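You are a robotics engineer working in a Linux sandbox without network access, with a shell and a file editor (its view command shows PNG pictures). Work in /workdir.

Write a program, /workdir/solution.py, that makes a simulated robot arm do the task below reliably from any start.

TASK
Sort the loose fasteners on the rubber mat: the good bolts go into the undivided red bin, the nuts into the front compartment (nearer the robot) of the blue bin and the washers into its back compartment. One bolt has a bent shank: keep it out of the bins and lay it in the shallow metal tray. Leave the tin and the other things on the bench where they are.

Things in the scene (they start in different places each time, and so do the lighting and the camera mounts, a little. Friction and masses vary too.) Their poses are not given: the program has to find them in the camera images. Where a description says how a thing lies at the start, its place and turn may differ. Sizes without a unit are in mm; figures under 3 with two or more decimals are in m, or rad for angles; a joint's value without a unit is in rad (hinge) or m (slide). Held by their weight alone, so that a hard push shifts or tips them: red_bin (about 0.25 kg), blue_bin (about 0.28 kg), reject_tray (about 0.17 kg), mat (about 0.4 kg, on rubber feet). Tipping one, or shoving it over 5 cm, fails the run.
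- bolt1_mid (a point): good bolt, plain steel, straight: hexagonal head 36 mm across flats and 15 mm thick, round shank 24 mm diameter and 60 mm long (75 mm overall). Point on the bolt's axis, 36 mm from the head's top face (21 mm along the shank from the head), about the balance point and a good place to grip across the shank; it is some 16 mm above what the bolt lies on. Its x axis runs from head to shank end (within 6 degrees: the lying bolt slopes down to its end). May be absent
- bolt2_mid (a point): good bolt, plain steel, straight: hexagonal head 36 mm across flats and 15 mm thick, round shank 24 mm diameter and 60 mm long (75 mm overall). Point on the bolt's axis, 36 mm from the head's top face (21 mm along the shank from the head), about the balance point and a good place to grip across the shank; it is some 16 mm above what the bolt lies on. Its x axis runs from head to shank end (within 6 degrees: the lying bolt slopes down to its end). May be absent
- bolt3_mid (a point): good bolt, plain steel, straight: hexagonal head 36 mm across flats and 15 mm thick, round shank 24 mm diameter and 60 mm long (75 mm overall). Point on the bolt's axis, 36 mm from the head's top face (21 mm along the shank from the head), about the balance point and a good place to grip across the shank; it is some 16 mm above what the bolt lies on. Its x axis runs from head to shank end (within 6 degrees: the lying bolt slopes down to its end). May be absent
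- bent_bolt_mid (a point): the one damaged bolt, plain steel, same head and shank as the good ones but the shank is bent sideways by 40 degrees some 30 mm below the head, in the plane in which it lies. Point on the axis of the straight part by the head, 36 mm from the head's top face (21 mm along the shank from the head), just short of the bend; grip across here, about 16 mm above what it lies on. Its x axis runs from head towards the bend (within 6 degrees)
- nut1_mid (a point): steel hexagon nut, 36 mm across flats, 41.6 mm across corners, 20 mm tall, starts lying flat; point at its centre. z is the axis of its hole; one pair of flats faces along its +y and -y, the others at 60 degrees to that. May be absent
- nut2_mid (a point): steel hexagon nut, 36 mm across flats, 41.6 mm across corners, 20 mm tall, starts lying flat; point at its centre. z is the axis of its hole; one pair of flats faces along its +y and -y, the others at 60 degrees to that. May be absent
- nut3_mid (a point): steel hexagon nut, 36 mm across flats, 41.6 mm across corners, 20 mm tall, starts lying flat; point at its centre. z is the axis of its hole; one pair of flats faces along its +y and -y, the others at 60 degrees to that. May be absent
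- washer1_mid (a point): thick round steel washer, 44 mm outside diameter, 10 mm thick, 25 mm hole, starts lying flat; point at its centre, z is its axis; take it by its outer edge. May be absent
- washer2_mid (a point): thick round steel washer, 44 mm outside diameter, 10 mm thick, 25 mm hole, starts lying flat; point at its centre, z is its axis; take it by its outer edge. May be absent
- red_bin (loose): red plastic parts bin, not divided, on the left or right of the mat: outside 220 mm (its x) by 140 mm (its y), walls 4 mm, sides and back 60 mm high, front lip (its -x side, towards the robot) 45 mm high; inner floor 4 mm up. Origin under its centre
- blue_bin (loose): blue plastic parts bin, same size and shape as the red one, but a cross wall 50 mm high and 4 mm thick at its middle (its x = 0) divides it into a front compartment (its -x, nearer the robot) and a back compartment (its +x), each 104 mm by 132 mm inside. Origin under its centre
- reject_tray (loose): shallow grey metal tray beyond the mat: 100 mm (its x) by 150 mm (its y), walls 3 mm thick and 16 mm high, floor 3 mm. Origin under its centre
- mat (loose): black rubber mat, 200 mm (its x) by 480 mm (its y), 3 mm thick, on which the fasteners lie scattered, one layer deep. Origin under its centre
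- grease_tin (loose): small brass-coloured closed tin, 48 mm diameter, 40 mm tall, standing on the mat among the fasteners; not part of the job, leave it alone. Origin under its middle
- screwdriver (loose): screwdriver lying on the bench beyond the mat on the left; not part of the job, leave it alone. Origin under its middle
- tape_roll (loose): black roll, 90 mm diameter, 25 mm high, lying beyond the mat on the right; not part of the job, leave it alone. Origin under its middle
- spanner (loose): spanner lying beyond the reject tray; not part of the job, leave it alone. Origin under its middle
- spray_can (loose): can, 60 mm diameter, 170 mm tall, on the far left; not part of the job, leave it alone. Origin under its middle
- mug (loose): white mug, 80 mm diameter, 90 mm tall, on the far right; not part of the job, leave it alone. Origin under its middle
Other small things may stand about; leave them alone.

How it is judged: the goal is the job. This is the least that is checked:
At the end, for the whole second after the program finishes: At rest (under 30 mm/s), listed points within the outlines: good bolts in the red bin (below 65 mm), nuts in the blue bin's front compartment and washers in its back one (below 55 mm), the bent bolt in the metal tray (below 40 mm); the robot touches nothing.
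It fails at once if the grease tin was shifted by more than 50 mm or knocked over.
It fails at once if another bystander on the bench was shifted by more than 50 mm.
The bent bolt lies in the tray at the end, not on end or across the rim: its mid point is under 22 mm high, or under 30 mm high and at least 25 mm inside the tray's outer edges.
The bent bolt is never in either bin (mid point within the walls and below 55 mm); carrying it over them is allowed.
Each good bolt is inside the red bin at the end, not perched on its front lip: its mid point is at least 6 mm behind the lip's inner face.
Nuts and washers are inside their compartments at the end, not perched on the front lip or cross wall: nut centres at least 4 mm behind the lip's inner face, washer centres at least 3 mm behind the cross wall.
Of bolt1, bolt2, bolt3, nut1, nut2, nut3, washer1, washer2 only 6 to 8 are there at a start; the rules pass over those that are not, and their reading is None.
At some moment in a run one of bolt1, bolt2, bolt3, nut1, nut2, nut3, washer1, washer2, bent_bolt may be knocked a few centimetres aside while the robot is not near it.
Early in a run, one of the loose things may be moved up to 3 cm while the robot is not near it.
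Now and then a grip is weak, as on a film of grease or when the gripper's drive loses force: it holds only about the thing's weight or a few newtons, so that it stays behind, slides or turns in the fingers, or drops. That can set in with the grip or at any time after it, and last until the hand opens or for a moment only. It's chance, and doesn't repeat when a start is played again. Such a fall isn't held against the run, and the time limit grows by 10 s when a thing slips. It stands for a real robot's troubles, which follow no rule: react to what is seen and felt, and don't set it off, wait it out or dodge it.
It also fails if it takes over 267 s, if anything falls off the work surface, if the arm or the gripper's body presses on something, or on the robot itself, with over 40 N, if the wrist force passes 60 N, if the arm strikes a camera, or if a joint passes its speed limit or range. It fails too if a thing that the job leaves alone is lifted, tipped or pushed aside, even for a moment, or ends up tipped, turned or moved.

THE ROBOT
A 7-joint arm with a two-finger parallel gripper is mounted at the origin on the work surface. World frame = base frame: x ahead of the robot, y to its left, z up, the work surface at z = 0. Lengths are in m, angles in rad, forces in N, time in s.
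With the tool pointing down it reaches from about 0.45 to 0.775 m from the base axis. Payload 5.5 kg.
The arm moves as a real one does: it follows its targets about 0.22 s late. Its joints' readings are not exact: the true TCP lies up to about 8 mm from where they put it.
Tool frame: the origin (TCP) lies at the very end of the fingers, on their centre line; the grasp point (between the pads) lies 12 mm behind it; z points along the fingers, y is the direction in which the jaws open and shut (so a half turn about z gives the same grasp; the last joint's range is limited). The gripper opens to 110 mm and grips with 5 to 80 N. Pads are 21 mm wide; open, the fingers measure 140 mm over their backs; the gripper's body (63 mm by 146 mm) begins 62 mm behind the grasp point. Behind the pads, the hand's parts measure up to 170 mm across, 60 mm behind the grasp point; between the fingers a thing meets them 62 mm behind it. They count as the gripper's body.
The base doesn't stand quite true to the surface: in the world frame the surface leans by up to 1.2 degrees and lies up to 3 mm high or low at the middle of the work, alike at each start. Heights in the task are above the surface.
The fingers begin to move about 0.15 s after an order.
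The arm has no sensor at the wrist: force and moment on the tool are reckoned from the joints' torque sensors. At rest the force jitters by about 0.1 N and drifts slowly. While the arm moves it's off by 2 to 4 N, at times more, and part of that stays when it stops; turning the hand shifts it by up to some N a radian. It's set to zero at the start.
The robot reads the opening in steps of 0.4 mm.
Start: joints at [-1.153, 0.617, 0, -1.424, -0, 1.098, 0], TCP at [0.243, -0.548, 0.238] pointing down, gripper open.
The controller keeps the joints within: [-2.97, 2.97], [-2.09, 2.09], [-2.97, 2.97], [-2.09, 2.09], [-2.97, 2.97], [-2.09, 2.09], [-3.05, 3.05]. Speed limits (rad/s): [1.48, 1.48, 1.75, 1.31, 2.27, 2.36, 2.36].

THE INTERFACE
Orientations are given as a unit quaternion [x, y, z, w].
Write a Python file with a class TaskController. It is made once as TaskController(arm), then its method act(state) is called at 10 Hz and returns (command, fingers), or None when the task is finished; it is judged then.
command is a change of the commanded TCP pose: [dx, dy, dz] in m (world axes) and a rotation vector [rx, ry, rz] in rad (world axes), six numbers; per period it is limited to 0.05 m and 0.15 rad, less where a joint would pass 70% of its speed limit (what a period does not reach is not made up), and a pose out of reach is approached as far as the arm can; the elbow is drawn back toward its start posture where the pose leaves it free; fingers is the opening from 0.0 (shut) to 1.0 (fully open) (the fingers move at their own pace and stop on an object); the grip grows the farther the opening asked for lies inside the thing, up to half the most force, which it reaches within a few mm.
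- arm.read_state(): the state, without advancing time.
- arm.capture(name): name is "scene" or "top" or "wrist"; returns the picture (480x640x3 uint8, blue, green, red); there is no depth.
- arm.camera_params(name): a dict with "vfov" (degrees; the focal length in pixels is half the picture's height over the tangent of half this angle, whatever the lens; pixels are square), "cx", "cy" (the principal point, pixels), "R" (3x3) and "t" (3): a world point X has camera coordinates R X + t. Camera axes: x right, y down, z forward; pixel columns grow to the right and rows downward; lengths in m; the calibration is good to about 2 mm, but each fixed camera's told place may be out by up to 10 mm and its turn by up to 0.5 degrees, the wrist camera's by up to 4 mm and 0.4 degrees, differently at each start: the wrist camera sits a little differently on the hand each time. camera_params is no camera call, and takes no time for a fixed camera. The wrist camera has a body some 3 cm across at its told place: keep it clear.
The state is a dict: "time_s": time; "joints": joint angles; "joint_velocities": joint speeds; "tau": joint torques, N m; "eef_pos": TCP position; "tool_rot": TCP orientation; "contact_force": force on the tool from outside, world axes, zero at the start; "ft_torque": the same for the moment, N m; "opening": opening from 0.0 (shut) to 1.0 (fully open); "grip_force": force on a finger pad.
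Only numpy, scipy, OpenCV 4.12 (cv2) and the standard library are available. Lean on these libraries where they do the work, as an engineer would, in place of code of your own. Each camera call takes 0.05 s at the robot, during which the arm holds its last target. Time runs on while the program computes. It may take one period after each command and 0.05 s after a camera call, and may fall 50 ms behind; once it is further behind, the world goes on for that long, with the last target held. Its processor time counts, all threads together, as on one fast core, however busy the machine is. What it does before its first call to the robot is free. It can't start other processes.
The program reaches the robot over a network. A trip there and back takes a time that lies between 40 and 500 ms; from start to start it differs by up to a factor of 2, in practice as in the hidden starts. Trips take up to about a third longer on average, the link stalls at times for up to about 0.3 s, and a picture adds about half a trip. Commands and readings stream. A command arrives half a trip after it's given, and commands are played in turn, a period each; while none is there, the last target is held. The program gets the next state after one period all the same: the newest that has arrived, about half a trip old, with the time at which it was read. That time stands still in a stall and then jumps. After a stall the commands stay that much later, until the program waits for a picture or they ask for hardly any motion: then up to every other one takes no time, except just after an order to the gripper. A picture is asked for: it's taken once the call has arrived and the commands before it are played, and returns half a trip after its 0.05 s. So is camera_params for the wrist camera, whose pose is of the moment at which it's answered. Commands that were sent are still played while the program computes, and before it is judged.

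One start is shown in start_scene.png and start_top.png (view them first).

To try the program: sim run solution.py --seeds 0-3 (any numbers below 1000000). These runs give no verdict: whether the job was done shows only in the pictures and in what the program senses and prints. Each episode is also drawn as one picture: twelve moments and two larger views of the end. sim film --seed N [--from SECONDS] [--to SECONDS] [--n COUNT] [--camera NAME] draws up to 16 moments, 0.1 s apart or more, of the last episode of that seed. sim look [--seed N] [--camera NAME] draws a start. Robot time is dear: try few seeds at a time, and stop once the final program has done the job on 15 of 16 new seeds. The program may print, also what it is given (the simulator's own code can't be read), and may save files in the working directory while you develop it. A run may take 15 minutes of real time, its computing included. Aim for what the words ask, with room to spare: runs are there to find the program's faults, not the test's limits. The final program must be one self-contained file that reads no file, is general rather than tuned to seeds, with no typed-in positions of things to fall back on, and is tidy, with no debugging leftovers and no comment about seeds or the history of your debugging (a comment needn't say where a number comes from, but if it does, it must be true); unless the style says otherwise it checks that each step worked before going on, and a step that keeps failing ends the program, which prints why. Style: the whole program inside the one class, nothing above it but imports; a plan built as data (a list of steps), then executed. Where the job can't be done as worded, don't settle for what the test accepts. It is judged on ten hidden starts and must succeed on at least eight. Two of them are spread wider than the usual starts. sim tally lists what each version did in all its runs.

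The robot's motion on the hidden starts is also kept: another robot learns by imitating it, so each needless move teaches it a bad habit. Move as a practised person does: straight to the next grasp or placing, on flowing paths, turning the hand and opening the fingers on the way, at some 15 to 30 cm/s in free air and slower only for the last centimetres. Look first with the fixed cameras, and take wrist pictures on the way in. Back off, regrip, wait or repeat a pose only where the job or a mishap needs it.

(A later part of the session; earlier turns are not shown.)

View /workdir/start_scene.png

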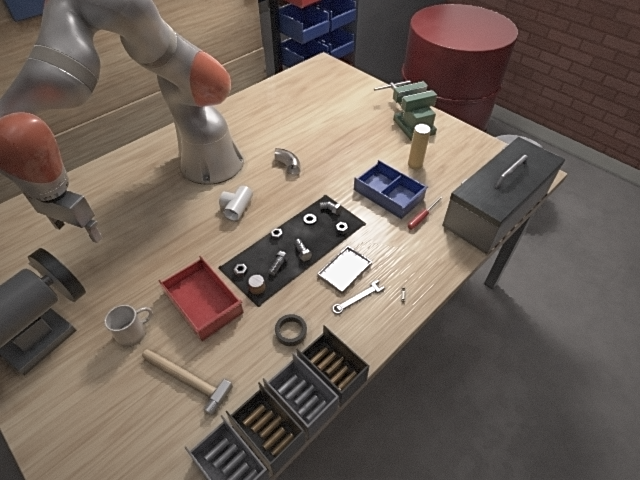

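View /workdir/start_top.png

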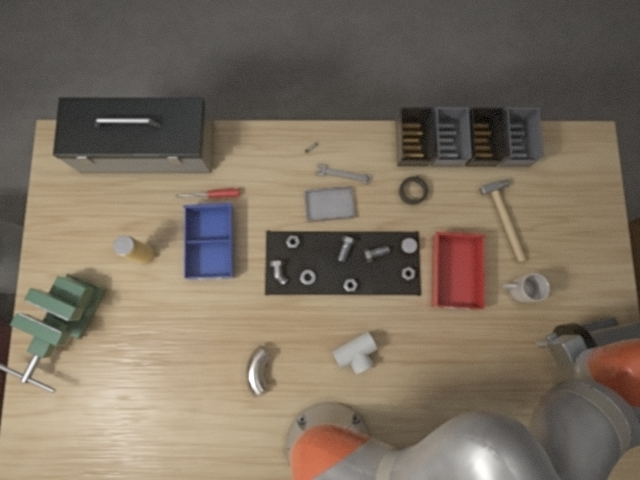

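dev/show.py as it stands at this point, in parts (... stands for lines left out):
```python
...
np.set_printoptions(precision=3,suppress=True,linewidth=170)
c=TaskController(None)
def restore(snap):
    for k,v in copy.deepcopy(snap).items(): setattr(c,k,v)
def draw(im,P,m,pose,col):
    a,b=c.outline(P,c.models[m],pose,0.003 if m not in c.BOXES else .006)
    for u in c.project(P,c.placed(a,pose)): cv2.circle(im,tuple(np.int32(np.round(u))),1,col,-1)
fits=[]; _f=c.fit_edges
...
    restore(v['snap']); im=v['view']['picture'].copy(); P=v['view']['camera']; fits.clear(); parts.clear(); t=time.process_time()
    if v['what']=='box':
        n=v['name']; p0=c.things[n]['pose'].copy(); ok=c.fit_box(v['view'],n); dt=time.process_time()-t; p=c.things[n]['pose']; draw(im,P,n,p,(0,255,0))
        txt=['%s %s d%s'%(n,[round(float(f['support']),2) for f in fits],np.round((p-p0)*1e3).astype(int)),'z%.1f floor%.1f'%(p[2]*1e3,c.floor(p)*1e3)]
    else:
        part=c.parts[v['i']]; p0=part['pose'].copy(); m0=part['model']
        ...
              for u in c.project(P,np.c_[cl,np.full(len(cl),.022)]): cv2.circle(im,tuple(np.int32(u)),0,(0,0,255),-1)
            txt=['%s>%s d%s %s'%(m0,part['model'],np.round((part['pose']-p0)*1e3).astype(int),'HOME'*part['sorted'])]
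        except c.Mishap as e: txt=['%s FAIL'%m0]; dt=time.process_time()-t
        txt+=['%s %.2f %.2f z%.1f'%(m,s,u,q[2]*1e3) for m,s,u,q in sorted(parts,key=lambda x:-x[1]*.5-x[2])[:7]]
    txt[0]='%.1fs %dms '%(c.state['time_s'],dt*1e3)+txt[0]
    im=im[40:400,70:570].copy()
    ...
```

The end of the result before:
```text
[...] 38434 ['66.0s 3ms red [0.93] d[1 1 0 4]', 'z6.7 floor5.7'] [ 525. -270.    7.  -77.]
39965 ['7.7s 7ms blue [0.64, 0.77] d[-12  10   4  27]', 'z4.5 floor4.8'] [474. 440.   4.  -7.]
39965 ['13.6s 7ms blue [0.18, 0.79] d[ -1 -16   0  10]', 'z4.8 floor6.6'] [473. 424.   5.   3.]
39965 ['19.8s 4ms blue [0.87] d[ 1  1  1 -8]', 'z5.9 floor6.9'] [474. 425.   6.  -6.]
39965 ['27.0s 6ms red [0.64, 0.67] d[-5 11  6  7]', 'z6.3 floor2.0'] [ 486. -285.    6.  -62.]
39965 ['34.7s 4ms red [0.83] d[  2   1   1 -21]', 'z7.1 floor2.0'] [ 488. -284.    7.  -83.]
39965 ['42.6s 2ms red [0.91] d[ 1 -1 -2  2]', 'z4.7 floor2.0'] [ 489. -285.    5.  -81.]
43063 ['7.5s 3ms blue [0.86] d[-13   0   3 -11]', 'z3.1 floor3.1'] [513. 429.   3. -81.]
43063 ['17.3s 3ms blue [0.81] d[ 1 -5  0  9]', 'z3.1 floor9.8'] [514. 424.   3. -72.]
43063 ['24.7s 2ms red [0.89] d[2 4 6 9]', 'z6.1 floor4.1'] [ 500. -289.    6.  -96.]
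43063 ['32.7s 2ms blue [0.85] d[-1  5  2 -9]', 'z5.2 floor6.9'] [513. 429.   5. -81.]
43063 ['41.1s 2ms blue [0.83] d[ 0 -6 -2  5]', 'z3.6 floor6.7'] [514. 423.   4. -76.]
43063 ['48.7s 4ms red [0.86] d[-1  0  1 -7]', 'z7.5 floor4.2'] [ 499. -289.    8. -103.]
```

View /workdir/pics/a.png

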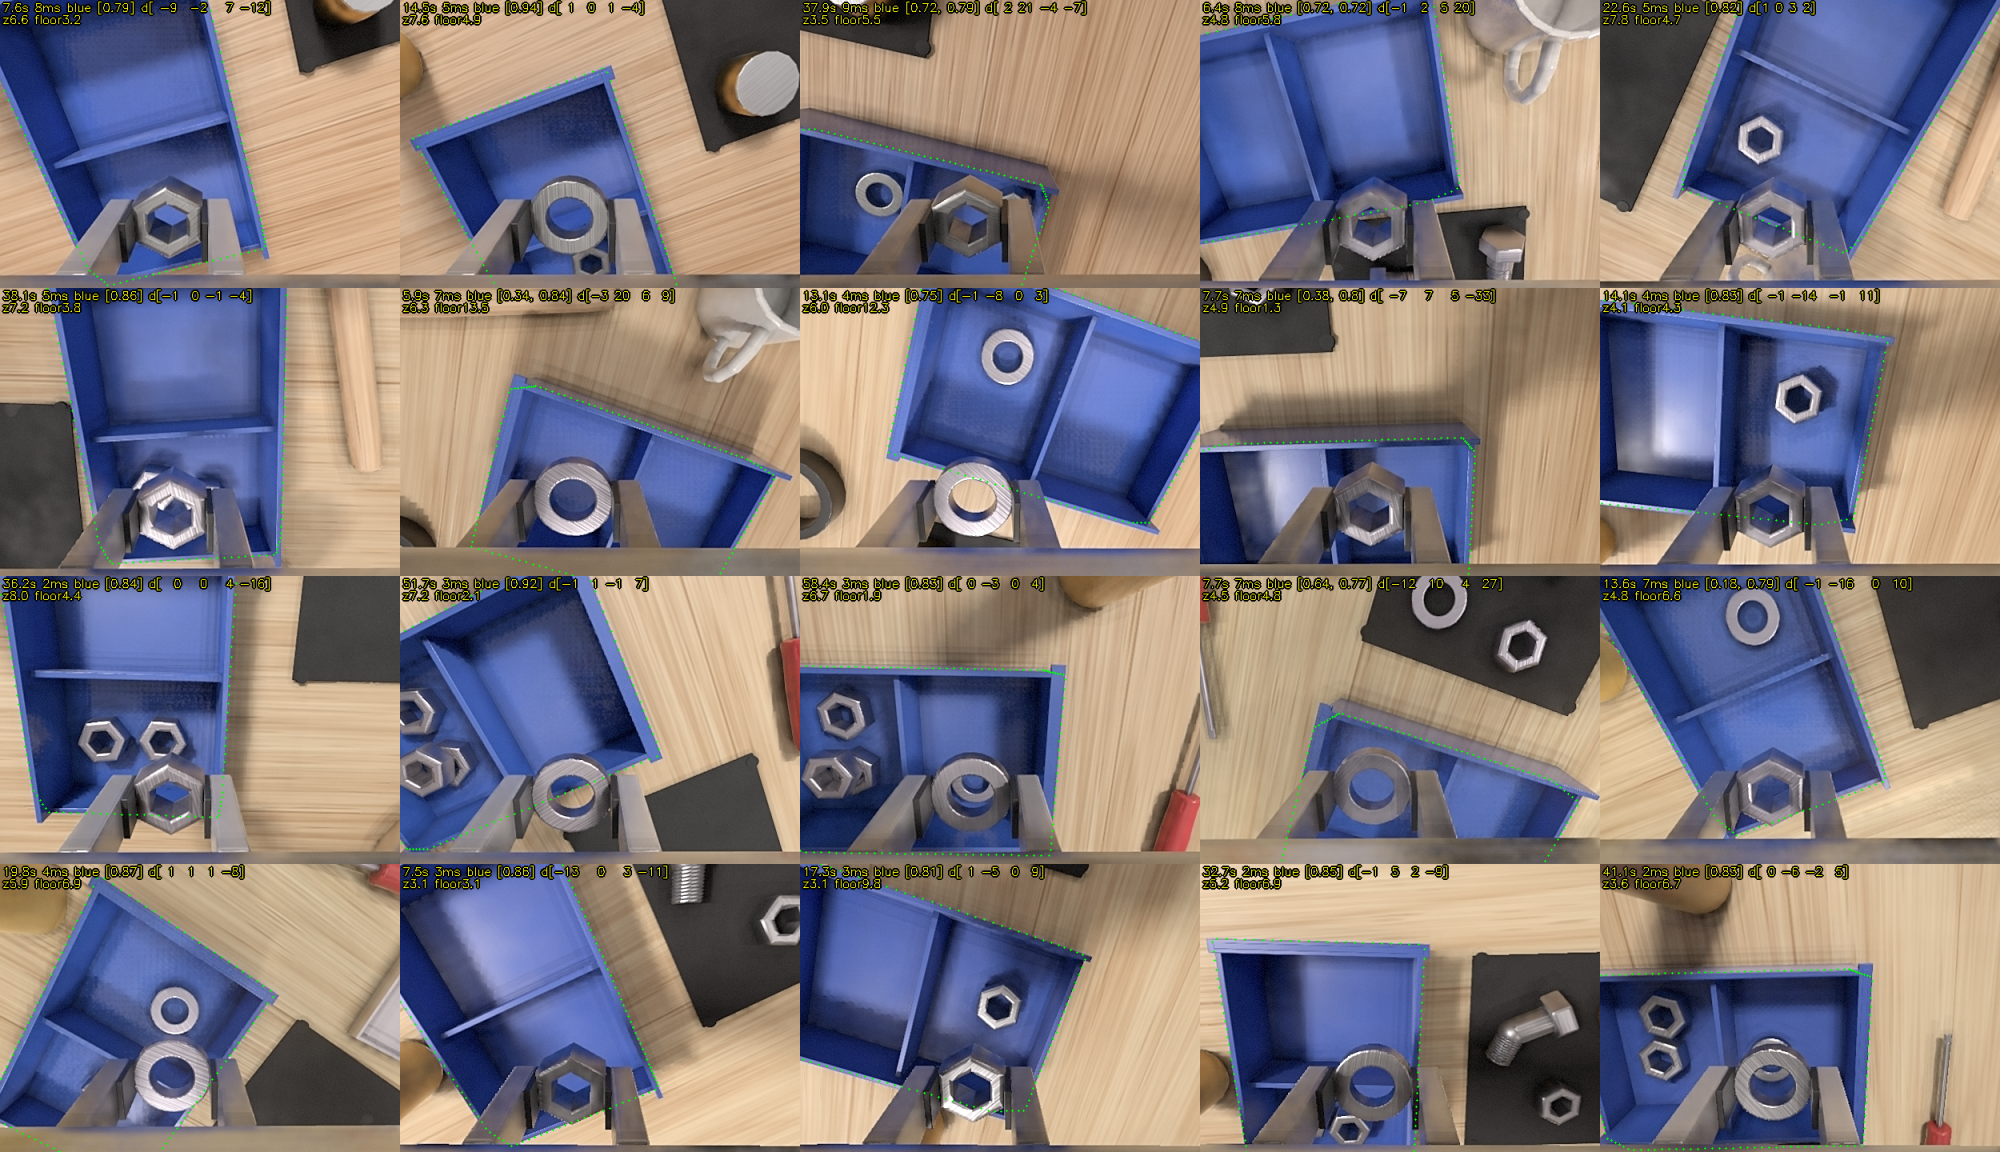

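```bash
cd /workdir; export OPENBLAS_NUM_THREADS=1; cat > dev/tex.py <<'E'
from show import *
import glob
A=[]
for f in sorted(glob.glob('runs/*.pkl')+glob.glob('old/*.pkl')):
    d=pickle.load(open(f,'rb'))
    for v in d['views']:
        if v['what']=='locate' and v['snap']['parts'][v['i']]['model'][0]=='b':
            im=v['view']['picture']; u=np.int32(c.project(v['view']['camera'],v['snap']['parts'][v['i']]['pose'][None,:3]+(0,0,.016))[0])
            g=np.float32(im[...,1]); k=np.ones((5,5))
            g=cv2.GaussianBlur(g,(0,0),.5)
            up=cv2.morphologyEx(g,cv2.MORPH_CLOSE,k); lo=cv2.morphologyEx(g,cv2.MORPH_OPEN,k)
            t=(up-lo)/(up+40); t=cv2.medianBlur(np.uint8(np.clip(t*700,0,255)),9)
            cr=lambda x:cv2.getRectSubPix(x,(120,180),tuple(map(float,u)))
            A.append(np.hstack([cr(im),cv2.cvtColor(cr(t),cv2.COLOR_GRAY2BGR)]))
print(len(A)); sheet(A,'pics/a.png',8)
E
python3 dev/tex.py
cat > dev/grip.py <<'E'

class TaskController(TaskController):
    def run(s):
        s.target = s.rest = s.hand_pose(); s.attitude = Rotation.from_quat(s.state["tool_rot"]); s.survey()
        part=[p for p in s.parts if p['model']=='nut'][0]
        yield from s.pick(part)
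        w=s.opening(); out=[]
        for d in (-2,-1,-.6,-.3,0,.2,.4,.6,.8,1.0,.4,0,-.5,-1,-2):
            s.gap=w+d/1e3
            for i in range(4): yield from s.command(s.target)
            out.append('%.1f: o%.1f g%.1f'%(d,s.opening()*1e3,s.state['grip_force']))
        print(w,out)
E
cat solution.py dev/grip.py > dev/touchrun.py; sim run dev/touchrun.py --seeds 1 | grep -v drawn
```

View /workdir/pics/a.png

```text
51
seed 1: ran (11.97 s, 0.23 s of it while the program computed)
  peaks (forces smoothed over 0.04 s; joint_speed as a share of its limit): {'wrist_N': 7.3, 'joint_speed': 0.35}
  printed:
    0.0354916742081448 ['-2.0: o35.5 g40.0', '-1.0: o35.5 g40.0', '-0.6: o35.5 g31.9', '-0.3: o35.8 g21.7', '0.0: o35.8 g11.8', '0.2: o35.8 g5.6', '0.4: o35.8 g0.6', '0.6: o36.2 g0.0', '0.8: o36.2 g0.0', '1.0: o36.5 g0.0', '0.4: o35.8 g0.5', '0.0: o35.8 g11.8', '-0.5: o35.5 g28.6', '-1.0: o35.5 g40.0', '-2.0: o35.5 g40.0']
1 run
```

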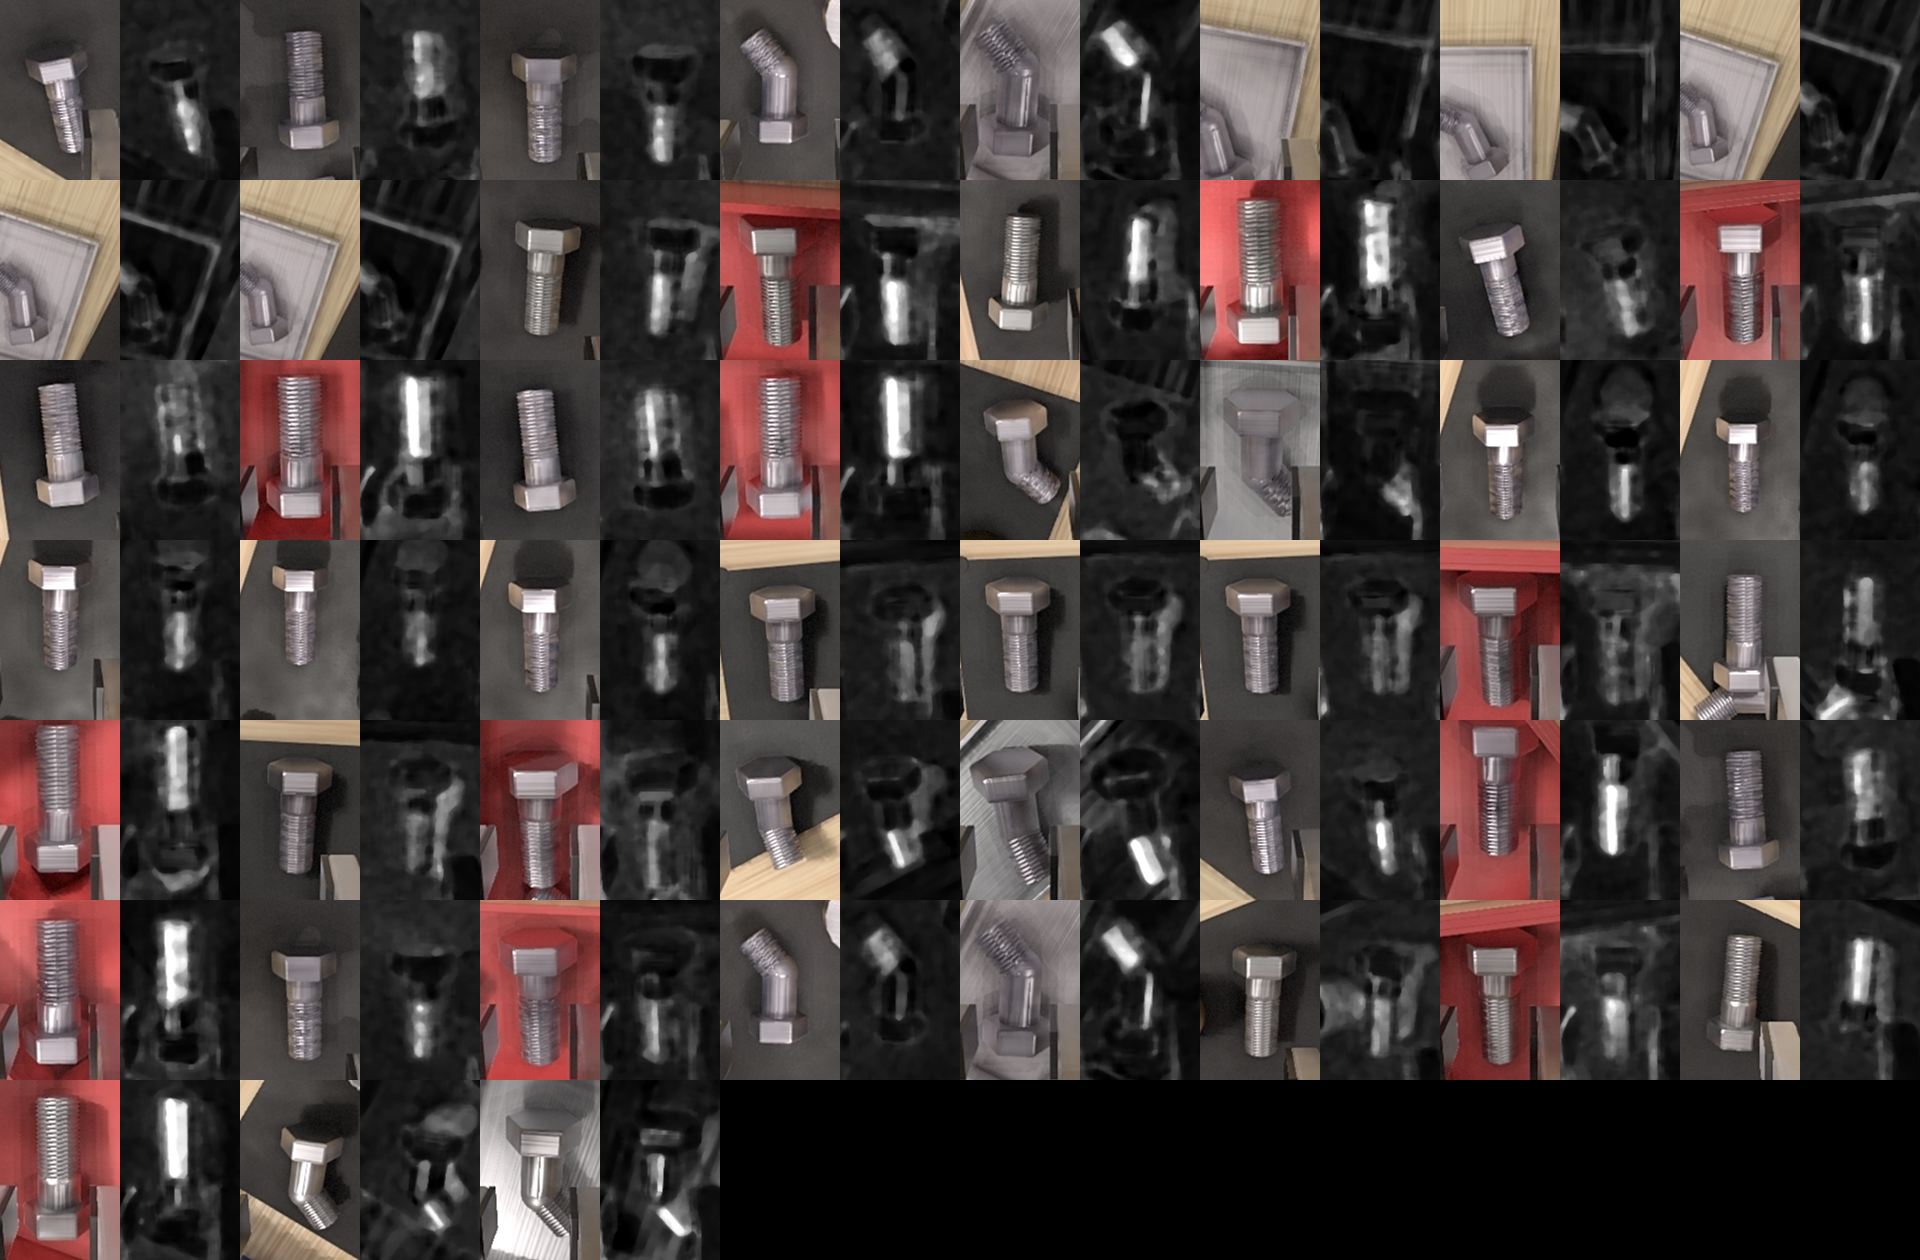

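```bash
cd /workdir; cat > dev/ed.py <<'E'
class Ed:
    def __init__(s,f='solution.py'): s.f=f; s.s=open(f).read()
    def rep(s,a,b):
        assert s.s.count(a)==1,(s.s.count(a),a); s.s=s.s.replace(a,b)
    def fn(s,name,body):
        import re
        m=re.search(r'(    @staticmethod\n)?    def %s\(.*?(?=\n\n    (def |@static|# ---)|\Z)'%name,s.s,re.S); assert m,name
        s.s=s.s[:m.start()]+body.strip('\n')+s.s[m.end():]
    def save(s): open(s.f,'w').write(s.s)
E
cat > dev/e1.py <<'E'
from ed import Ed
e=Ed()
e.rep('''    # Share of each of the latest commands, newest first, still to be run when a picture is taken.
    LAG = np.array([0.975, 0.64, 0.295, 0.12, 0.045, 0.016])
''','''    # Share of each of the latest commands, newest first, that the arm has yet to run when a
    # picture is taken, and in the state that comes with the picture.
    LAG = np.array([[0.975, 0.64, 0.295, 0.12, 0.045, 0.016], [0.76, 0.375, 0.157, 0.06, 0.022, 0.007]])
''')
e.rep("deque(np.zeros((len(self.LAG), 4)), len(self.LAG))","deque(np.zeros((6, 4)), 6)                    # the latest changes of the target")
e.rep('''        self.floor_information, self.floor_evidence = np.diag([0.008, 0.02, 0.02]) ** 2, np.zeros(3)
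        self.floor_information = np.linalg.inv(self.floor_information)
''','''        # The bench's height and two slopes, as the normal equations of a least-squares fit.
        self.floor_information, self.floor_evidence = np.diag(np.array([0.008, 0.015, 0.015]) ** -2), np.zeros(3)
''')
e.rep('''        behind = self.LAG @ np.array(self.recent)
        pose = self.target - behind
        # Some 55 % of the lag is left when the picture arrives; if not, the link has stalled.
        doubt = np.linalg.norm((self.target - self.hand_pose() - 0.55 * behind)[:3])
        if doubt > 0.15 * np.linalg.norm(behind[:3]) + 0.0015:
''','''        pose, expected = self.target - self.LAG @ np.array(self.recent)
        # If the arm is not where its lag puts it, the link has stalled and the picture's pose is unknown.
        if np.linalg.norm((self.hand_pose() - expected)[:3]) > 0.08 * np.linalg.norm((self.target - pose)[:3]) + 0.001:
''')
e.rep('''            return (part is not first, self.kind(part) == "bent", rooms[id(part)] < 0.004, blind,
                    np.linalg.norm(part["pose"][:2] - here))''','''            return (part["put off"], part is not first, self.kind(part) == "bent", rooms[id(part)] < 0.004, blind,
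                    np.linalg.norm(part["pose"][:2] - here))''')
e.rep('''        for seen in self.scan_mat(picture, 0.0):
            if seen["model"] == "tin":
                self.things.setdefault("tin", seen)
            else:
                self.add_part(seen)
''','''        found = self.scan_mat(picture, 0.0)

        def bentness(rivals):
            return self.reading(rivals, "bent")["score"] - self.reading(rivals, "bolt")["score"]

        bolts = sorted((rivals for rivals in found if self.kind(rivals[0]) in ("bolt", "bent")), key=bentness)
        for rivals in found:
            if rivals[0]["model"] == "tin":
                self.things.setdefault("tin", rivals[0])
            elif self.kind(rivals[0]) == "bent" or (bolts and rivals is bolts[-1]):
                self.add_part(self.reading(rivals, "bent" if rivals is bolts[-1] else "bolt"))
            else:
                self.add_part(rivals[0])
''')
e.fn('pick','''
    def pick(self, part):
        """Goes in to the part, fixes its pose from a wrist picture and grips it."""
        if part["sorted"]:
            return
        grip = self.choose_grip(part)
        yield from self.travel(grip["pose"], self.HOVER, grip["gap"])
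        view = yield from self.look()
        clutter = self.locate(view, part, 0.06)
        if part["sorted"]:
            return
        grip = self.choose_grip(part, clutter)
        if grip["room"] < -0.002:
            part["put off"] += 1
            raise self.Mishap("there is no room for the fingers")
        self.gap = grip["gap"]
        if (yield from self.descend(grip["pose"], 0.001 * self.models[part["model"]]["settle"])) > 0.007:
            raise self.Mishap("the fingers landed on something")
        yield from self.close_fingers()
        width = self.opening()
        if abs(width - grip["width"]) > 0.006:
            yield from self.let_go(max(grip["gap"], width + self.RELEASE))
            raise self.Mishap(f"the fingers closed to {width * 1000:.0f} mm")
        self.held = dict(part=part, width=width, pose=self.relative(part["pose"], self.target), last=self.target)
''')
e.fn('place','''
    def place(self, part):
        """Carries the part to a free spot of its container, lowers it and lets go."""
        if part["sorted"]:
            return
        name = self.HOMES[self.kind(part)][0]
        box = self.things[name]
        spot = self.choose_spot(part)
        offset = self.relative(spot, box["pose"])
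        yield from self.travel(spot, self.HOVER + 0.005, 0.0)
        view = yield from self.look()
        if not self.fit_box(view, name):
            self.refind_box(name)
            raise self.Mishap("its container is not where it was")
        spot = self.choose_spot(part, self.compose(box["pose"], offset), self.surprises(view, name))
        short = yield from self.descend(spot, 0.006)
        if name != "tray" and short > 0.004 and self.target[2] - self.floor(spot) > 0.050:
            raise self.Mishap("it landed on the rim")
        part.update(pose=self.compose(self.target, self.held["pose"]), sorted=True, rough=False)
        part["pose"][2] = self.ground(part["pose"])
        gap, self.held = self.held["width"] + self.RELEASE, None
        yield from self.let_go(gap, survey=name != "tray")
        if name == "tray" or short > 0.004:
            yield from self.inspect(part)
''')
e.fn('inspect','''
    def inspect(self, part):
        """Checks on the way up that the part lies well within its container."""
        yield from self.travel(self.target, self.HOVER + 0.03, 0.07, onward=False)
        view = yield from self.look()
        part["sorted"] = False
        self.locate(view, part, 0.06)
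        if not part["sorted"]:
            part["fallen"] = True
            raise self.Mishap("it does not lie properly in its container")
''')
e.rep('''        if part["sure"]:
            raise''','''        if part["sure"]:
            part["put off"] += 1
            raise''')
e.rep('''        spot, tried = part["pose"].copy(), []
''','''        if not part["lost"]:
            return
        spot, tried = part["pose"].copy(), []
''')
e.fn('descend','''
    def descend(self, goal, within):
        """Lines up above what stands about and sinks until `within` the goal's height.

        Returns how far short of the goal a touch has stopped it."""
        start = self.target
        aside = np.linalg.norm((goal - start)[[0, 1, 3]] * (1, 1, 0.05))
        lined_up = goal.copy()
        lined_up[2] = min(max(self.floor(goal) + self.skyline(goal), goal[2] + 0.01), start[2] - 0.005)
        above = lined_up + (0, 0, min(0.6 * (start[2] - lined_up[2]), 2 * aside + 0.005), 0)
        path = np.vstack([start, self.curve(start, above, lined_up), self.curve(lined_up, goal)])
        limits = np.interp(path[:, 2] - goal[2], (0.008, 0.035), (self.CREEP, self.SINK))
        poses = list(self.timed(path, limits, 0.7 * self.SINK, 0.02))
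        calm = self.state["contact_force"][2]
        for pose in poses + [goal] * 10:
            if self.held and pose[2] - goal[2] < 0.03:
                self.gap = self.held["width"] - 0.0002      # a light grip yields if the part lands early
            yield from self.command(pose)
            yield from self.feel_grip()
            if self.state["contact_force"][2] - calm > self.TOUCH:
                yield from self.command(np.array([*pose[:2], self.state["eef_pos"][2] + 0.002, pose[3]]))
                break
            if self.state["eef_pos"][2] - goal[2] < within:
                break
        return self.target[2] - goal[2]
''')
e.fn('at_rest','''
    def close_fingers(self):
        """Shuts the fingers until they press on something or meet."""
        self.gap = 0.0
        for _ in range(15):
            before = self.opening()
            yield from self.command(self.target)
            force, stopped = self.state["grip_force"], abs(self.opening() - before) < 0.001
            if force > 25 or (force > 1 and stopped) or self.opening() < 0.002:
                return
''')
e.fn('wait_for_fingers','@@')
e.rep("\n\n@@","")
e.fn('let_go','''
    def let_go(self, gap, survey=False):
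        """Opens the fingers; the top camera can check the mat while they move."""
        self.gap = gap
        yield from self.command(self.target)
        if survey:
            self.update_parts(self.arm.capture("top"))
            self.state = self.arm.read_state()
        for _ in range(15):
            if self.opening() > gap - 0.004:
                return
            yield from self.command(self.target)
''')
e.rep('''            self.held["last"] = here
''','''            self.held["last"] = here
            if self.state["grip_force"] > 25:
                self.held["width"] = self.opening()
''')
e.rep('self.held.get("last", here)','self.held["last"]')
e.rep('''        self.held, drift = None, self.recent[0] * (1, 1, self.recent[0][2] > 0, 1)
        for share in (0.6, 0.25):
            yield from self.command(self.target + share * drift)
''','''        self.held = None
        yield from self.command(self.target + self.recent[0] * (0.4, 0.4, 0.2 * (self.recent[0][2] > 0), 0.4))
''')
e.rep("    TRIES = 6\n","    RELEASE = 0.007                                                 # how far the jaws open to let go\n    TRIES = 6\n")
e.fn('note_height','''
    def floor_doubt(self, point):
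        terms = self.floor_terms(point)
        return np.sqrt(terms @ np.linalg.solve(self.floor_information, terms))

    def note_height(self, point, error, sigma):
        """Tells the bench's plane that it lies higher by `error` at a point, unless that is past belief."""
        if abs(error) < 3.5 * np.hypot(self.floor_doubt(point), sigma):
            terms, height = self.floor_terms(point), self.floor(point) + error
            self.floor_information += np.outer(terms, terms) / sigma ** 2
            self.floor_evidence += terms * height / sigma ** 2
''')
e.fn('choose_spot','''
    def choose_spot(self, part, near=None, clutter=()):
        """The hand pose for letting go, with part and open fingers clear of the walls and of earlier parts.

        The whole space is searched, or only the surroundings of the pose `near`."""
        name, middle, half = self.HOMES[self.kind(part)]
        model, space = self.models[part["model"]], self.compose(self.things[name]["pose"], (middle, 0, 0, 0))
        if near is None:
            grid = self.placed(self.cuboid(*(np.linspace(-r, r, 2 * int(r / 0.007) + 3) for r in np.subtract(half, 0.028)), [0]), space)
            yaws = space[3] + np.radians(15) * (np.arange(-7, 8) + np.round((self.target[3] - space[3]) / np.radians(15)))
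        else:
            steps = np.linspace(-0.009, 0.009, 7)
            grid, yaws = self.cuboid(steps, steps, [0]) + near[:3], near[3] + np.array([-0.1, 0, 0.1])
        poses = np.column_stack([np.repeat(grid, len(yaws), 0), np.tile(yaws, len(grid))])
        points = [self.finger_points(self.held["width"] + self.RELEASE)]
        for solid in model["solids"]:
            ring = cv2.convexHull(np.float32(self.placed(solid, self.held["pose"])[:, :2]))[:, 0]
            closed = np.vstack([ring, ring[:1]])
            points += [ring.mean(0), ring[::max(1, len(ring) // 8)], self.along(closed, np.arange(0, self.lengths(closed)[-1], 0.011))]
        points = np.vstack(points)
        outside = [self.placed(self.cuboid(xs, ys, [0]), space)[:, :2] for side in (1, -1)
                   for xs, ys in (((side * half[0], side * 0.2), (-0.2, 0.2)), ((-0.2, 0.2), (side * half[1], side * 0.2)))]
        walls = self.room(poses, points, outside)
        others = self.room(poses, points, [polygon for other in self.parts if other["sorted"] for polygon in self.footprints(other)], clutter)
        cost = self.awkwardness(poses) - 4 * np.minimum(walls, 0.007) - 2 * np.clip(others, 0, 0.005)
        if near is not None:
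            cost += 0.2 * np.linalg.norm((poses - near)[:, :2], axis=1)
        elif sum(self.kind(other) == self.kind(part) for other in self.unsorted()) > 1:
            # Fill the space from one end, to leave room for the parts to come.
            cost += 0.2 * self.relative(poses, space)[:, np.argmax(half)] * (1 if name == "red" else np.sign(space[1]))
        else:
            cost -= 0.25 * np.minimum(np.minimum(walls, others), 0.022)
        best = cost.argmin()
        crowded = others[best] < 0.003 or any(other["lost"] for other in self.parts) and name != "tray"
        drop = 0.002 + self.floor_doubt(poses[best]) + crowded * model["height"]
        poses[best, 2] = self.floor(poses[best]) + self.BOXES[name][3] + drop - self.held["pose"][2]
        return poses[best]
''')
e.rep('''        self.parts.append(dict(seen, sure=seen["score"] > 0.7, sorted=False, lost=False, fallen=False, failures=0))
''','''        self.parts.append({**seen, "sure": seen["score"] > 0.7, "sorted": False, "lost": False, "fallen": False,
                           "failures": 0, "put off": 0})

    def reading(self, rivals, kind):
        """The best of a thing's rival readings that has the given kind, or else the worst of all."""
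        return next((rival for rival in rivals if self.kind(rival) == kind), rivals[-1])
''')
e.rep('''        found = [rivals[0] for rivals in self.match_parts(steel, corner, area) if rivals[0]["score"] > 0.62]
        for seen in found:
''','''        found = [rivals for rivals in self.match_parts(steel, corner, area) if rivals[0]["score"] > 0.62]
        for seen in (seen for rivals in found for seen in rivals):
''')
e.rep('"""What a top picture shows on the mat or within `margin` of it."""','"""The rival readings of each thing that a top picture shows on the mat or within `margin` of it."""')
e.fn('update_parts','''
    def update_parts(self, picture):
        """Follows parts that have been knocked aside, and adds any that was overlooked."""
        found = self.scan_mat(picture, 0.035)
        known = self.unsorted() + [thing for name, thing in self.things.items() if name == "tin"]
        limit = 0.1
        cost = np.full((len(found), len(known)), limit)
        for i, j in np.ndindex(cost.shape):
            seen = self.reading(found[i], self.kind(known[j]))
            doubt = 0.05 * (1 - seen["score"]) + 0.06 * (self.kind(seen) != self.kind(known[j]))
            cost[i, j] = min(np.linalg.norm(seen["pose"][:2] - known[j]["pose"][:2]) + doubt, limit)
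        pairs = {i: known[j] for i, j in zip(*linear_sum_assignment(cost)) if cost[i, j] < limit}
        for i, rivals in enumerate(found):
            if i in pairs:
                seen = self.reading(rivals, self.kind(pairs[i]))
                moved = np.linalg.norm(seen["pose"][:2] - pairs[i]["pose"][:2]) > 0.012
                if moved and self.kind(seen) == self.kind(pairs[i]) and seen["score"] > 0.7:
                    pairs[i].update(model=seen["model"], pose=seen["pose"], rough=True, lost=False)
            elif rivals[0]["score"] > 0.75 and rivals[0]["model"] != "tin" and self.within(rivals[0]["pose"], "mat", -0.01):
                self.add_part(rivals[0])
''')
e.fn('fit_box','''
    def fit_box(self, view, name):
        """Corrects a container's pose from its rim in a wrist view; says whether the rim was found."""
        box = self.things[name]
        shade = cv2.GaussianBlur(self.likeness(view["picture"], name), (0, 0), 1)
        start = np.array([*box["pose"][:2], self.floor(box["pose"]), box["pose"][3]])
        edges = self.outline(view["camera"], self.models[name], start, 0.006) if name == "tray" else self.models[name]["rim"]
        fits = []
        for reaches, slack in (((14, 6, 3), 0.006), ((70, 40, 20, 10, 5, 3), 0.02)):
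            fits.append(self.fit_edges(shade, view, edges, start, (slack, slack, 0.004, 4 * slack), reaches))
            if fits[-1]["support"] > 0.8:
                break
        fit = max(fits, key=lambda fit: fit["support"] - 5 * np.linalg.norm((fit["pose"] - start)[:2]))
        if fit["support"] < 0.5:
            return False
        if fit["support"] > 0.75 and fit["depth doubt"] < 0.001:
            self.note_height(fit["pose"], fit["pose"][2] - start[2], 0.002)
        if np.linalg.norm((fit["pose"] - start)[:2]) > 0.012 and not box["rough"]:
            for part in self.parts:
                if part["sorted"] and self.within(part["pose"], name):
                    part["pose"] = self.compose(fit["pose"], self.relative(part["pose"], box["pose"]))
        box.update(pose=fit["pose"], rough=False)
        return True

    def surprises(self, view, name):
        """Points of steel in a bin where no part is known to lie."""
        if name == "tray":
            return ()
        corner, shape = np.append(self.things[name]["pose"][:2] - 0.14, self.floor(self.things[name]["pose"]) + 0.02), (140, 140)
        flat = self.rectify(view["picture"] * (1 - view["hidden"][..., None]), view["camera"], corner, shape, self.CELL)
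        points = self.cell_positions(corner, shape)
        area = self.within(points, name, -0.01) & ~self.covered([part for part in self.parts if part["sorted"]], corner, shape)
        return self.patches(points, (self.steel_map(flat) > 0.7) & area & (cv2.blur(np.abs(cv2.Laplacian(flat[..., 1], cv2.CV_32F)), (5, 5)) > 12))

    @staticmethod
    def patches(points, mask):
        """The points of a mask, without its specks and thin lines."""
        return points[cv2.morphologyEx(np.uint8(mask), cv2.MORPH_OPEN, np.ones((3, 3))) > 0]
''')
e.fn('locate','''
    def locate(self, view, part, radius):
        """Sets the part's exact model and pose from a wrist view; returns the points of other steel around it."""
        guess = part["pose"].copy()
        for name in ("red", "blue", "tray"):
            if self.within(guess, name, 0.05):
                self.fit_box(view, name)
        span = max(radius, 0.07) + 0.05
        corner, shape = np.append(guess[:2] - span, self.ground(guess) + 0.018), (int(2 * span / self.CELL),) * 2
        points = self.cell_positions(corner, shape)
        shade, steel, thread = self.wrist_maps(view, corner, points)
        sights = []
        for rivals in self.match_parts(steel, corner, np.linalg.norm(points - guess[:2], axis=2) < span - 0.03, thread, part):
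            near = np.linalg.norm(rivals[0]["pose"][:2] - guess[:2]) < radius + 0.01
            if near or "sigma" in self.models[rivals[0]["model"]]:
                fits = [self.fit_part(shade, view, rival, corner[2]) for rival in rivals[:5 if near else 1]]
                sights.append(max(fits, key=lambda fit: fit["merit"]))
        sights = [sight for sight in sights if sight["merit"] > self.models[sight["model"]]["merit"]]
        for sight in sights:
            if "sigma" in self.models[sight["model"]] and sight["support"] > 0.8 and sight["in view"] > 0.95 and not part["fallen"]:
                self.note_height(sight["pose"], sight["pose"][2] - self.ground(sight["pose"]), self.models[sight["model"]]["sigma"])
        for sight in sights:
            # A thing lies on the ground unless it is clearly seen to lie higher.
            if sight["pose"][2] < self.ground(sight["pose"]) + 0.007 or sight["in view"] < 0.8:
                self.slide(sight["pose"], sight["face"], self.ground(sight["pose"]), view["camera"])

        def worth(sight):
            away = np.linalg.norm(sight["pose"][:2] - guess[:2])
            taken = any(np.linalg.norm(sight["pose"][:2] - other["pose"][:2]) < min(away, 0.015)
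                        for other in self.parts if other is not part and not other["lost"])
            fitting = self.kind(sight) == self.kind(part) or (away < 0.02 and not part["fallen"] and sight["model"] != "tin")
            return (sight["merit"] - 2 * away) * (fitting and away < radius and not taken)

        best = max(sights, key=worth, default=None)
        if best is None or worth(best) <= 0:
            part["lost"] = True
            raise self.Mishap("the wrist camera does not show it")
        self.note_top_error(part, best["pose"])
        part.update(model=best["model"], pose=best["pose"], rough=False, sure=True, lost=False)
        part["sorted"] = self.at_home(part)
        tins = [sight for sight in sights if sight["model"] == "tin" and self.within(sight["pose"], "mat", 0.03)]
        if tins:
            self.things["tin"] = dict(tins[0], rough=False)
        return self.patches(points, (steel > 0.6) & ~self.within(points, "tray", 0.01) & ~self.covered([part] + tins, corner, shape))

    def wrist_maps(self, view, corner, points):
        """A wrist view's brightness with the threads filled in, and its maps of steel and of threads."""
        shape, shown = points.shape[:2], 1 - view["hidden"]
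        green, kernel = cv2.GaussianBlur(np.float32(view["picture"][..., 1]), (0, 0), 0.5), np.ones((5, 5))
        crests, roots = (cv2.morphologyEx(green, operation, kernel) for operation in (cv2.MORPH_CLOSE, cv2.MORPH_OPEN))
        ripple = cv2.medianBlur(cv2.convertScaleAbs((crests - roots) / (crests + 120), alpha=1600), 9)
        thread = np.float32(self.rectify(ripple * shown, view["camera"], corner, shape, self.CELL)) / 255
        picture = cv2.GaussianBlur(cv2.morphologyEx(view["picture"], cv2.MORPH_CLOSE, np.ones((3, 3))), (0, 0), 0.8)
        flat = self.rectify(picture * shown[..., None], view["camera"], corner, shape, self.CELL)
        steel = self.steel_map(flat) * ~self.within(points, "tray", 0.006)
        # In the tray a part shows as a patch darker than the grey around it.
        value = np.float32(flat.max(2))
        darkness = 1 - value / (cv2.morphologyEx(value, cv2.MORPH_CLOSE, np.ones((21, 21))) + 1)
        in_tray = self.within(points, "tray", -0.008) & (cv2.erode(value, kernel) > 0)
        steel[in_tray] = np.maximum(np.clip(4 * darkness - 0.2, 0, 1), thread)[in_tray]
        blue, green, red = cv2.split(picture)
        return np.float32(cv2.min(cv2.min(blue, green), red)) / 255, steel, thread
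''')
e.fn('fit_part','''
    def fit_part(self, shade, view, rival, level):
        """Refines a reading that was made on the plane at height `level` against the picture's edges."""
        model = self.models[rival["model"]]
        face = np.vstack(model["solids"])[:, 2].mean() if "sigma" in model else 0.021
        pose = np.array([*rival["pose"][:2], level - face, rival["pose"][3]])
        self.slide(pose, face, self.ground(pose), view["camera"])
        spread = (0.005, 0.005, 0.010, 0.15) if "sigma" in model else (0.003, 0.003, 0.001, 0.1)
        fit = self.fit_edges(shade, view, self.outline(view["camera"], model, pose, 0.003), pose, spread, (7, 4, 2, 2), 0.3)
        return dict(fit, model=rival["model"], face=face, merit=rival["score"] + 0.5 * fit["support"])
''')
e.fn('settle','@@'); e.rep("\n\n@@","")
e.fn('match_parts','''
    def match_parts(self, steel, corner, area, thread=None, part=None):
        """Things in a steel map whose centres lie in `area`; for each, its rival readings, best first.

        A thread map, if given, counts towards the bolts' scores. Readings that agree with what is known
        of `part` are favoured, and if that has fallen it is also looked for standing on edge."""
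        names, yaws, shapes, threads, supports = self.templates
        size = 2 * self.HALF + 1
        likely = area & (cv2.GaussianBlur(steel, (0, 0), 5) > 0.1)
        rows, cols = np.nonzero(likely & (np.indices(steel.shape).sum(0) % 2 == 0))

        def correlate(image, templates, use):
            windows = np.lib.stride_tricks.sliding_window_view(np.pad(image, self.HALF), (size, size))
            patches, support = windows[rows, cols].reshape(len(rows), size * size), supports[use].T
            return patches @ templates[use].T / np.sqrt(patches ** 2 @ support - (patches @ support) ** 2 / support.sum(0) + 3)

        tumbled = f"{self.kind(part)} on edge" if part and part["fallen"] else None
        use = np.flatnonzero([name == tumbled or "on edge" not in name for name in names])
        scores = correlate(steel, shapes, use)
        if part:
            bolts = threads[use].any(1)
            scores[:, bolts] = 0.6 * scores[:, bolts] + 0.45 * correlate(thread, threads, use[bolts])
            scores += 0.06 * (bolts & (names[use] == part["model"]) & (np.cos(yaws[use] - part["pose"][3]) > 0.9))
        found, peaks = [], scores.max(1)
        while peaks.size and peaks.max() > 0.45:
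            at = peaks.argmax()
            distance = np.hypot(rows - rows[at], cols - cols[at])
            close = np.flatnonzero(distance < 10)
            best, rivals = scores[close].max(0), []
            for k in np.argsort(-best)[:np.sum(best > best.max() - 0.15)]:
                name, yaw = str(names[use[k]]), self.wrap(yaws[use[k]])
                if all(rival["model"] != name or np.cos(rival["pose"][3] - yaw) < 0.6 for rival in rivals):
                    i = close[scores[close, k].argmax()]
                    pose = np.array([corner[0] + rows[i] * self.CELL, corner[1] + cols[i] * self.CELL, 0, yaw])
                    rivals.append(dict(model=name, score=best[k], pose=pose))
            found.append(rivals)
            peaks[distance < 18] = 0
        return found
''')
e.rep('''            run = np.append(0, np.cumsum(np.linalg.norm(np.diff(closed, axis=0), axis=1)))
            marks = np.arange(step / 2, run[-1], step)
            start, end = (np.column_stack([np.interp(marks + d, run, axis) for axis in closed.T]) for d in (-1e-4, 1e-4))
''','''            marks = np.arange(step / 2, self.lengths(closed)[-1], step)
            start, end = self.along(closed, marks - 1e-4), self.along(closed, marks + 1e-4)
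''')
e.rep('''    @staticmethod
    def wrap(angle):''','''    @staticmethod
    def lengths(line):
        """Distance along a polyline to each of its points."""
        return np.append(0, np.cumsum(np.linalg.norm(np.diff(line, axis=0), axis=1)))

    def along(self, line, distances):
        """Points at these distances along a polyline."""
        return np.column_stack([np.interp(distances, self.lengths(line), axis) for axis in line.T])

    @staticmethod
    def wrap(angle):''')
e.rep('''            profile = cv2.remap(shade, grid, None, cv2.INTER_LINEAR, borderMode=cv2.BORDER_REPLICATE)
''','''            sideways = np.float32(normal[:, None, ::-1] * (1.5, -1.5))
            profile = np.mean([cv2.remap(shade, grid + k * sideways, None, cv2.INTER_LINEAR, borderMode=cv2.BORDER_REPLICATE)
                               for k in (-1, 0, 1)], axis=0)
''')
e.rep("np.clip(top / 0.04 - 0.3, 0, 1)","np.clip(top / 0.025 - 0.3, 0, 1)")
e.rep('''                change = np.linalg.solve(jacobian.T * trust @ jacobian + np.diag(stiffness),
                                         jacobian.T @ (trust * shift) + (prior - pose) * stiffness)
''','''                covariance = np.linalg.inv(jacobian.T * trust @ jacobian + np.diag(stiffness))
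                change = covariance @ (jacobian.T @ (trust * shift) + (prior - pose) * stiffness)
''')
e.rep('''        return dict(pose=pose, support=met.sum() / max(visible.sum(), 25))''','''        return {"pose": pose, "support": met.sum() / max(visible.sum(), 25), "in view": visible.mean(),
                "depth doubt": np.sqrt(covariance[2, 2])}''')
e.rep("Returns the pose and its support, the share of the visible outline that met an edge.","Its support is the share of the visible outline that met an edge.")
e.rep('''((r - g) / high - 0.22) * 5''','''((r - g) / high - 0.25) * 3.5''')
e.rep("(b - r) / high * 3 + 0.3","((b - r) / high - 0.05) * 2.5")
e.fn('make_models','''
    def make_models(self):
        """Each thing as convex solids (for nuts, washers and the tin: the top face), and how it is handled.

        grips: (offset along x, first yaw and yaw step in degrees, width, penalty); tips: the fingertips'
        height when gripping; settle: how near that, in mm, they must be before they close; merit: the
        least with which a sight of it is believed; sigma: how well its apparent size tells its height;
        turn: the span of yaws in which it looks different; thread: the threaded part's top."""
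        def disc(radius, count, z):
            return np.column_stack([self.circle(radius, count), np.full(count, z)])

        def rod(begin, end, radius, count=16, origin=0.0, heading=0.0, height=0.0162, slope=0.1):
            points = np.vstack([np.column_stack([np.full(count, x), self.circle(radius, count)]) for x in (begin, end)])
            points = self.placed(points, (origin, 0, height, heading))
            points[:, 2] -= slope * points[:, 0]
            return points

        head = rod(-0.033, -0.018, 0.0205, 6)
        bolt = dict(turn=360, height=0.040, tips=0.0075, settle=6, merit=0.72)
        across = (0, 0, 180, 0.024, 0)
        models = {
            "nut": dict(kind="nut", solids=[disc(0.01995, 6, 0.019)], hole=disc(0.0115, 6, 0.019), turn=60, height=0.020,
                        tips=0.008, settle=6, merit=0.9, sigma=0.0025, grips=[(0, 0, 60, 0.036, 0)]),
            "washer": dict(kind="washer", solids=[disc(0.02185, 24, 0.010)], hole=disc(0.0124, 24, 0.010), turn=10, height=0.010,
                           tips=0.0046, settle=2, merit=0.9, sigma=0.0013, grips=[(0, 0, 5, 0.044, 0)]),
            "tin": dict(kind="tin", solids=[disc(0.02225, 24, 0.040)], turn=10, merit=0.95, sigma=0.0015),
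            "bolt": dict(bolt, kind="bolt", solids=[head, rod(-0.018, 0.042, 0.012)], thread=rod(0.0, 0.042, 0.008),
                         grips=[across, (0.015, 0, 180, 0.024, 0.008), (0.0045, 90, 180, 0.075, 0.015)])}
        for name, bend in (("bent left", 0.7), ("bent right", -0.7)):
            tip = dict(origin=0.012, heading=bend)
            models[name] = dict(bolt, kind="bent", solids=[head, rod(-0.018, 0.015, 0.012), rod(0, 0.030, 0.012, **tip)],
                                thread=rod(0.006, 0.030, 0.008, **tip), grips=[across])
        for kind, thickness, radius, count, height in (("nut", 0.020, 0.0205, 6, 0.018), ("washer", 0.010, 0.022, 24, 0.022)):
            models[f"{kind} on edge"] = dict(
                kind=kind, solids=[rod(-thickness / 2, thickness / 2, radius, count, height=height, slope=0)], turn=180,
                height=0.020, tips=0.010, settle=6, merit=0.85, grips=[(0, 90, 180, thickness, 0)])
        for name, (diameter, height, _) in self.TALL.items():
            models[name] = dict(solids=[disc(diameter / 2, 16, height)])
        for name, (length, width, height, _) in self.BOXES.items():
            x, y, wall = length / 2, width / 2, 0.004
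            models[name] = dict(solids=[self.cuboid((-x, x), (-y, y), (0, height))])
            if name != "mat":
                models[name]["walls"] = [self.cuboid(xs, ys, [height]) for side in (1, -1) for xs, ys in (
                    ((side * x, side * (x - wall)), (-y, y)), ((-x, x), (side * y, side * (y - wall))))]
            if name in ("red", "blue"):
                # Outer edges of the rim, whose back overhangs; the walls below it mirror the bench.
                corners = np.array([(-x, -y), (-x, y), (x + 0.006, y), (x + 0.006, -y), (-x, -y)])
                models[name]["rim"] = self.pieces([np.column_stack([corners[k:k + 2], np.full(2, height if k else 0.045)])
                                                   for k in range(4)], 0.012, 0.006)
        models["blue"]["walls"].append(self.cuboid((-0.002, 0.002), (-0.07, 0.07), [0.05]))
        return models

    def pieces(self, lines, margin, step):
        """Short pieces (starts, ends) spread along polylines, `margin` clear of their ends."""
        marks = [np.arange(margin, self.lengths(line)[-1] - margin, step) for line in lines]
        return tuple(np.vstack([self.along(line, at + d) for line, at in zip(lines, marks)]) for d in (-1e-4, 1e-4))
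''')
e.rep('''        knots = []
''','''        lines = []
''')
e.rep('''            knots += [np.linspace(a, b, 13)[1:-1] for a, b in zip(chain, chain[1:])]
        edges = np.vstack([line[:-1] for line in knots]), np.vstack([line[1:] for line in knots])
''','''            lines += [chain[k:k + 2] for k in range(4)]
        edges = self.pieces(lines, 0.002, 0.0015)
''')
e.rep('''            closed = np.vstack([ring, ring[:1]])
            marks = np.arange(step / 2, self.lengths(closed)[-1], step)
            start, end = self.along(closed, marks - 1e-4), self.along(closed, marks + 1e-4)
''','''            start, end = self.pieces([np.vstack([ring, ring[:1]])], step / 4, step)
''')
e.fn('make_templates','''
    def make_templates(self):
        """Top views of the parts every 10 degrees: names, yaws, shapes, threads and the area that each is matched on."""
        size, fine = 2 * self.HALF + 1, 4

        def draw(solids, yaw):
            canvas = np.zeros((fine * size, fine * size), np.float32)
            for solid in solids:
                cells = (self.placed(solid, (0, 0, 0, yaw))[:, 1::-1] / self.CELL + size / 2) * fine - 0.5
                cv2.fillConvexPoly(canvas, cv2.convexHull(np.int32(np.round(cells))), 1)
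            return cv2.resize(canvas, (size, size), interpolation=cv2.INTER_AREA)

        def normalised(image, support):
            image = cv2.GaussianBlur(image, (0, 0), 1.0)
            image = (image - image[support].mean()) * support
            return image.ravel() / (np.linalg.norm(image) + 1e-9)

        rows = []
        for name, model in self.models.items():
            for yaw in np.radians(np.arange(0, model.get("turn", 0), 10)):
                body, hole, thread = (draw(solids, yaw) for solids in (
                    model["solids"], *([model[key]] if key in model else [] for key in ("hole", "thread"))))
                support = cv2.dilate(body, cv2.getStructuringElement(cv2.MORPH_ELLIPSE, (9, 9))) > 0.5
                rows.append((name, yaw, normalised(body - hole, support), normalised(thread, support), np.float32(support.ravel())))
        return tuple(np.array(column) for column in zip(*rows))
''')
e.save()
E
PYTHONPATH=dev python3 dev/e1.py; export OPENBLAS_NUM_THREADS=1
sed -i "s/key=lambda x:-x\[1\]\*.5-x\[2\]/key=lambda x:-x[1]-.5*x[2]/; s/)\[:7\]\]/)[:4]]/" dev/show.py
python3 - <<'E'
s=open('/workdir/dev/show.py').read()
s=s.replace("setattr(c,k,v)\n","setattr(c,k,v)\n    for p in c.parts: p.setdefault('put off',0)\n")
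s=s.replace("a,b=c.outline(P,c.models[m],pose,0.003 if m not in c.BOXES else .006)","a,b=c.models[m].get('rim') or c.outline(P,c.models[m],pose,0.003 if m not in c.BOXES else .006)")
s=s.replace("['%s %.2f %.2f z%.1f'%(m,s,u,q[2]*1e3)","['%.2f %s %.2f %.2f %d z%.0f'%(s+.5*u,m,s,u,np.degrees(q[3]),q[2]*1e3)")
s=s.replace("[round(float(f['support']),2) for f in fits]","[(round(float(f['support']),2),round(float(f['depth doubt'])*1e3,1)) for f in fits]")
open('/workdir/dev/show.py','w').write(s)
E
cp old/r_39965.pkl runs/o_39965.pkl;  python3 dev/boxes.py 'runs/r*.pkl'; python3 dev/bolts.py 'runs/*.pkl'
```

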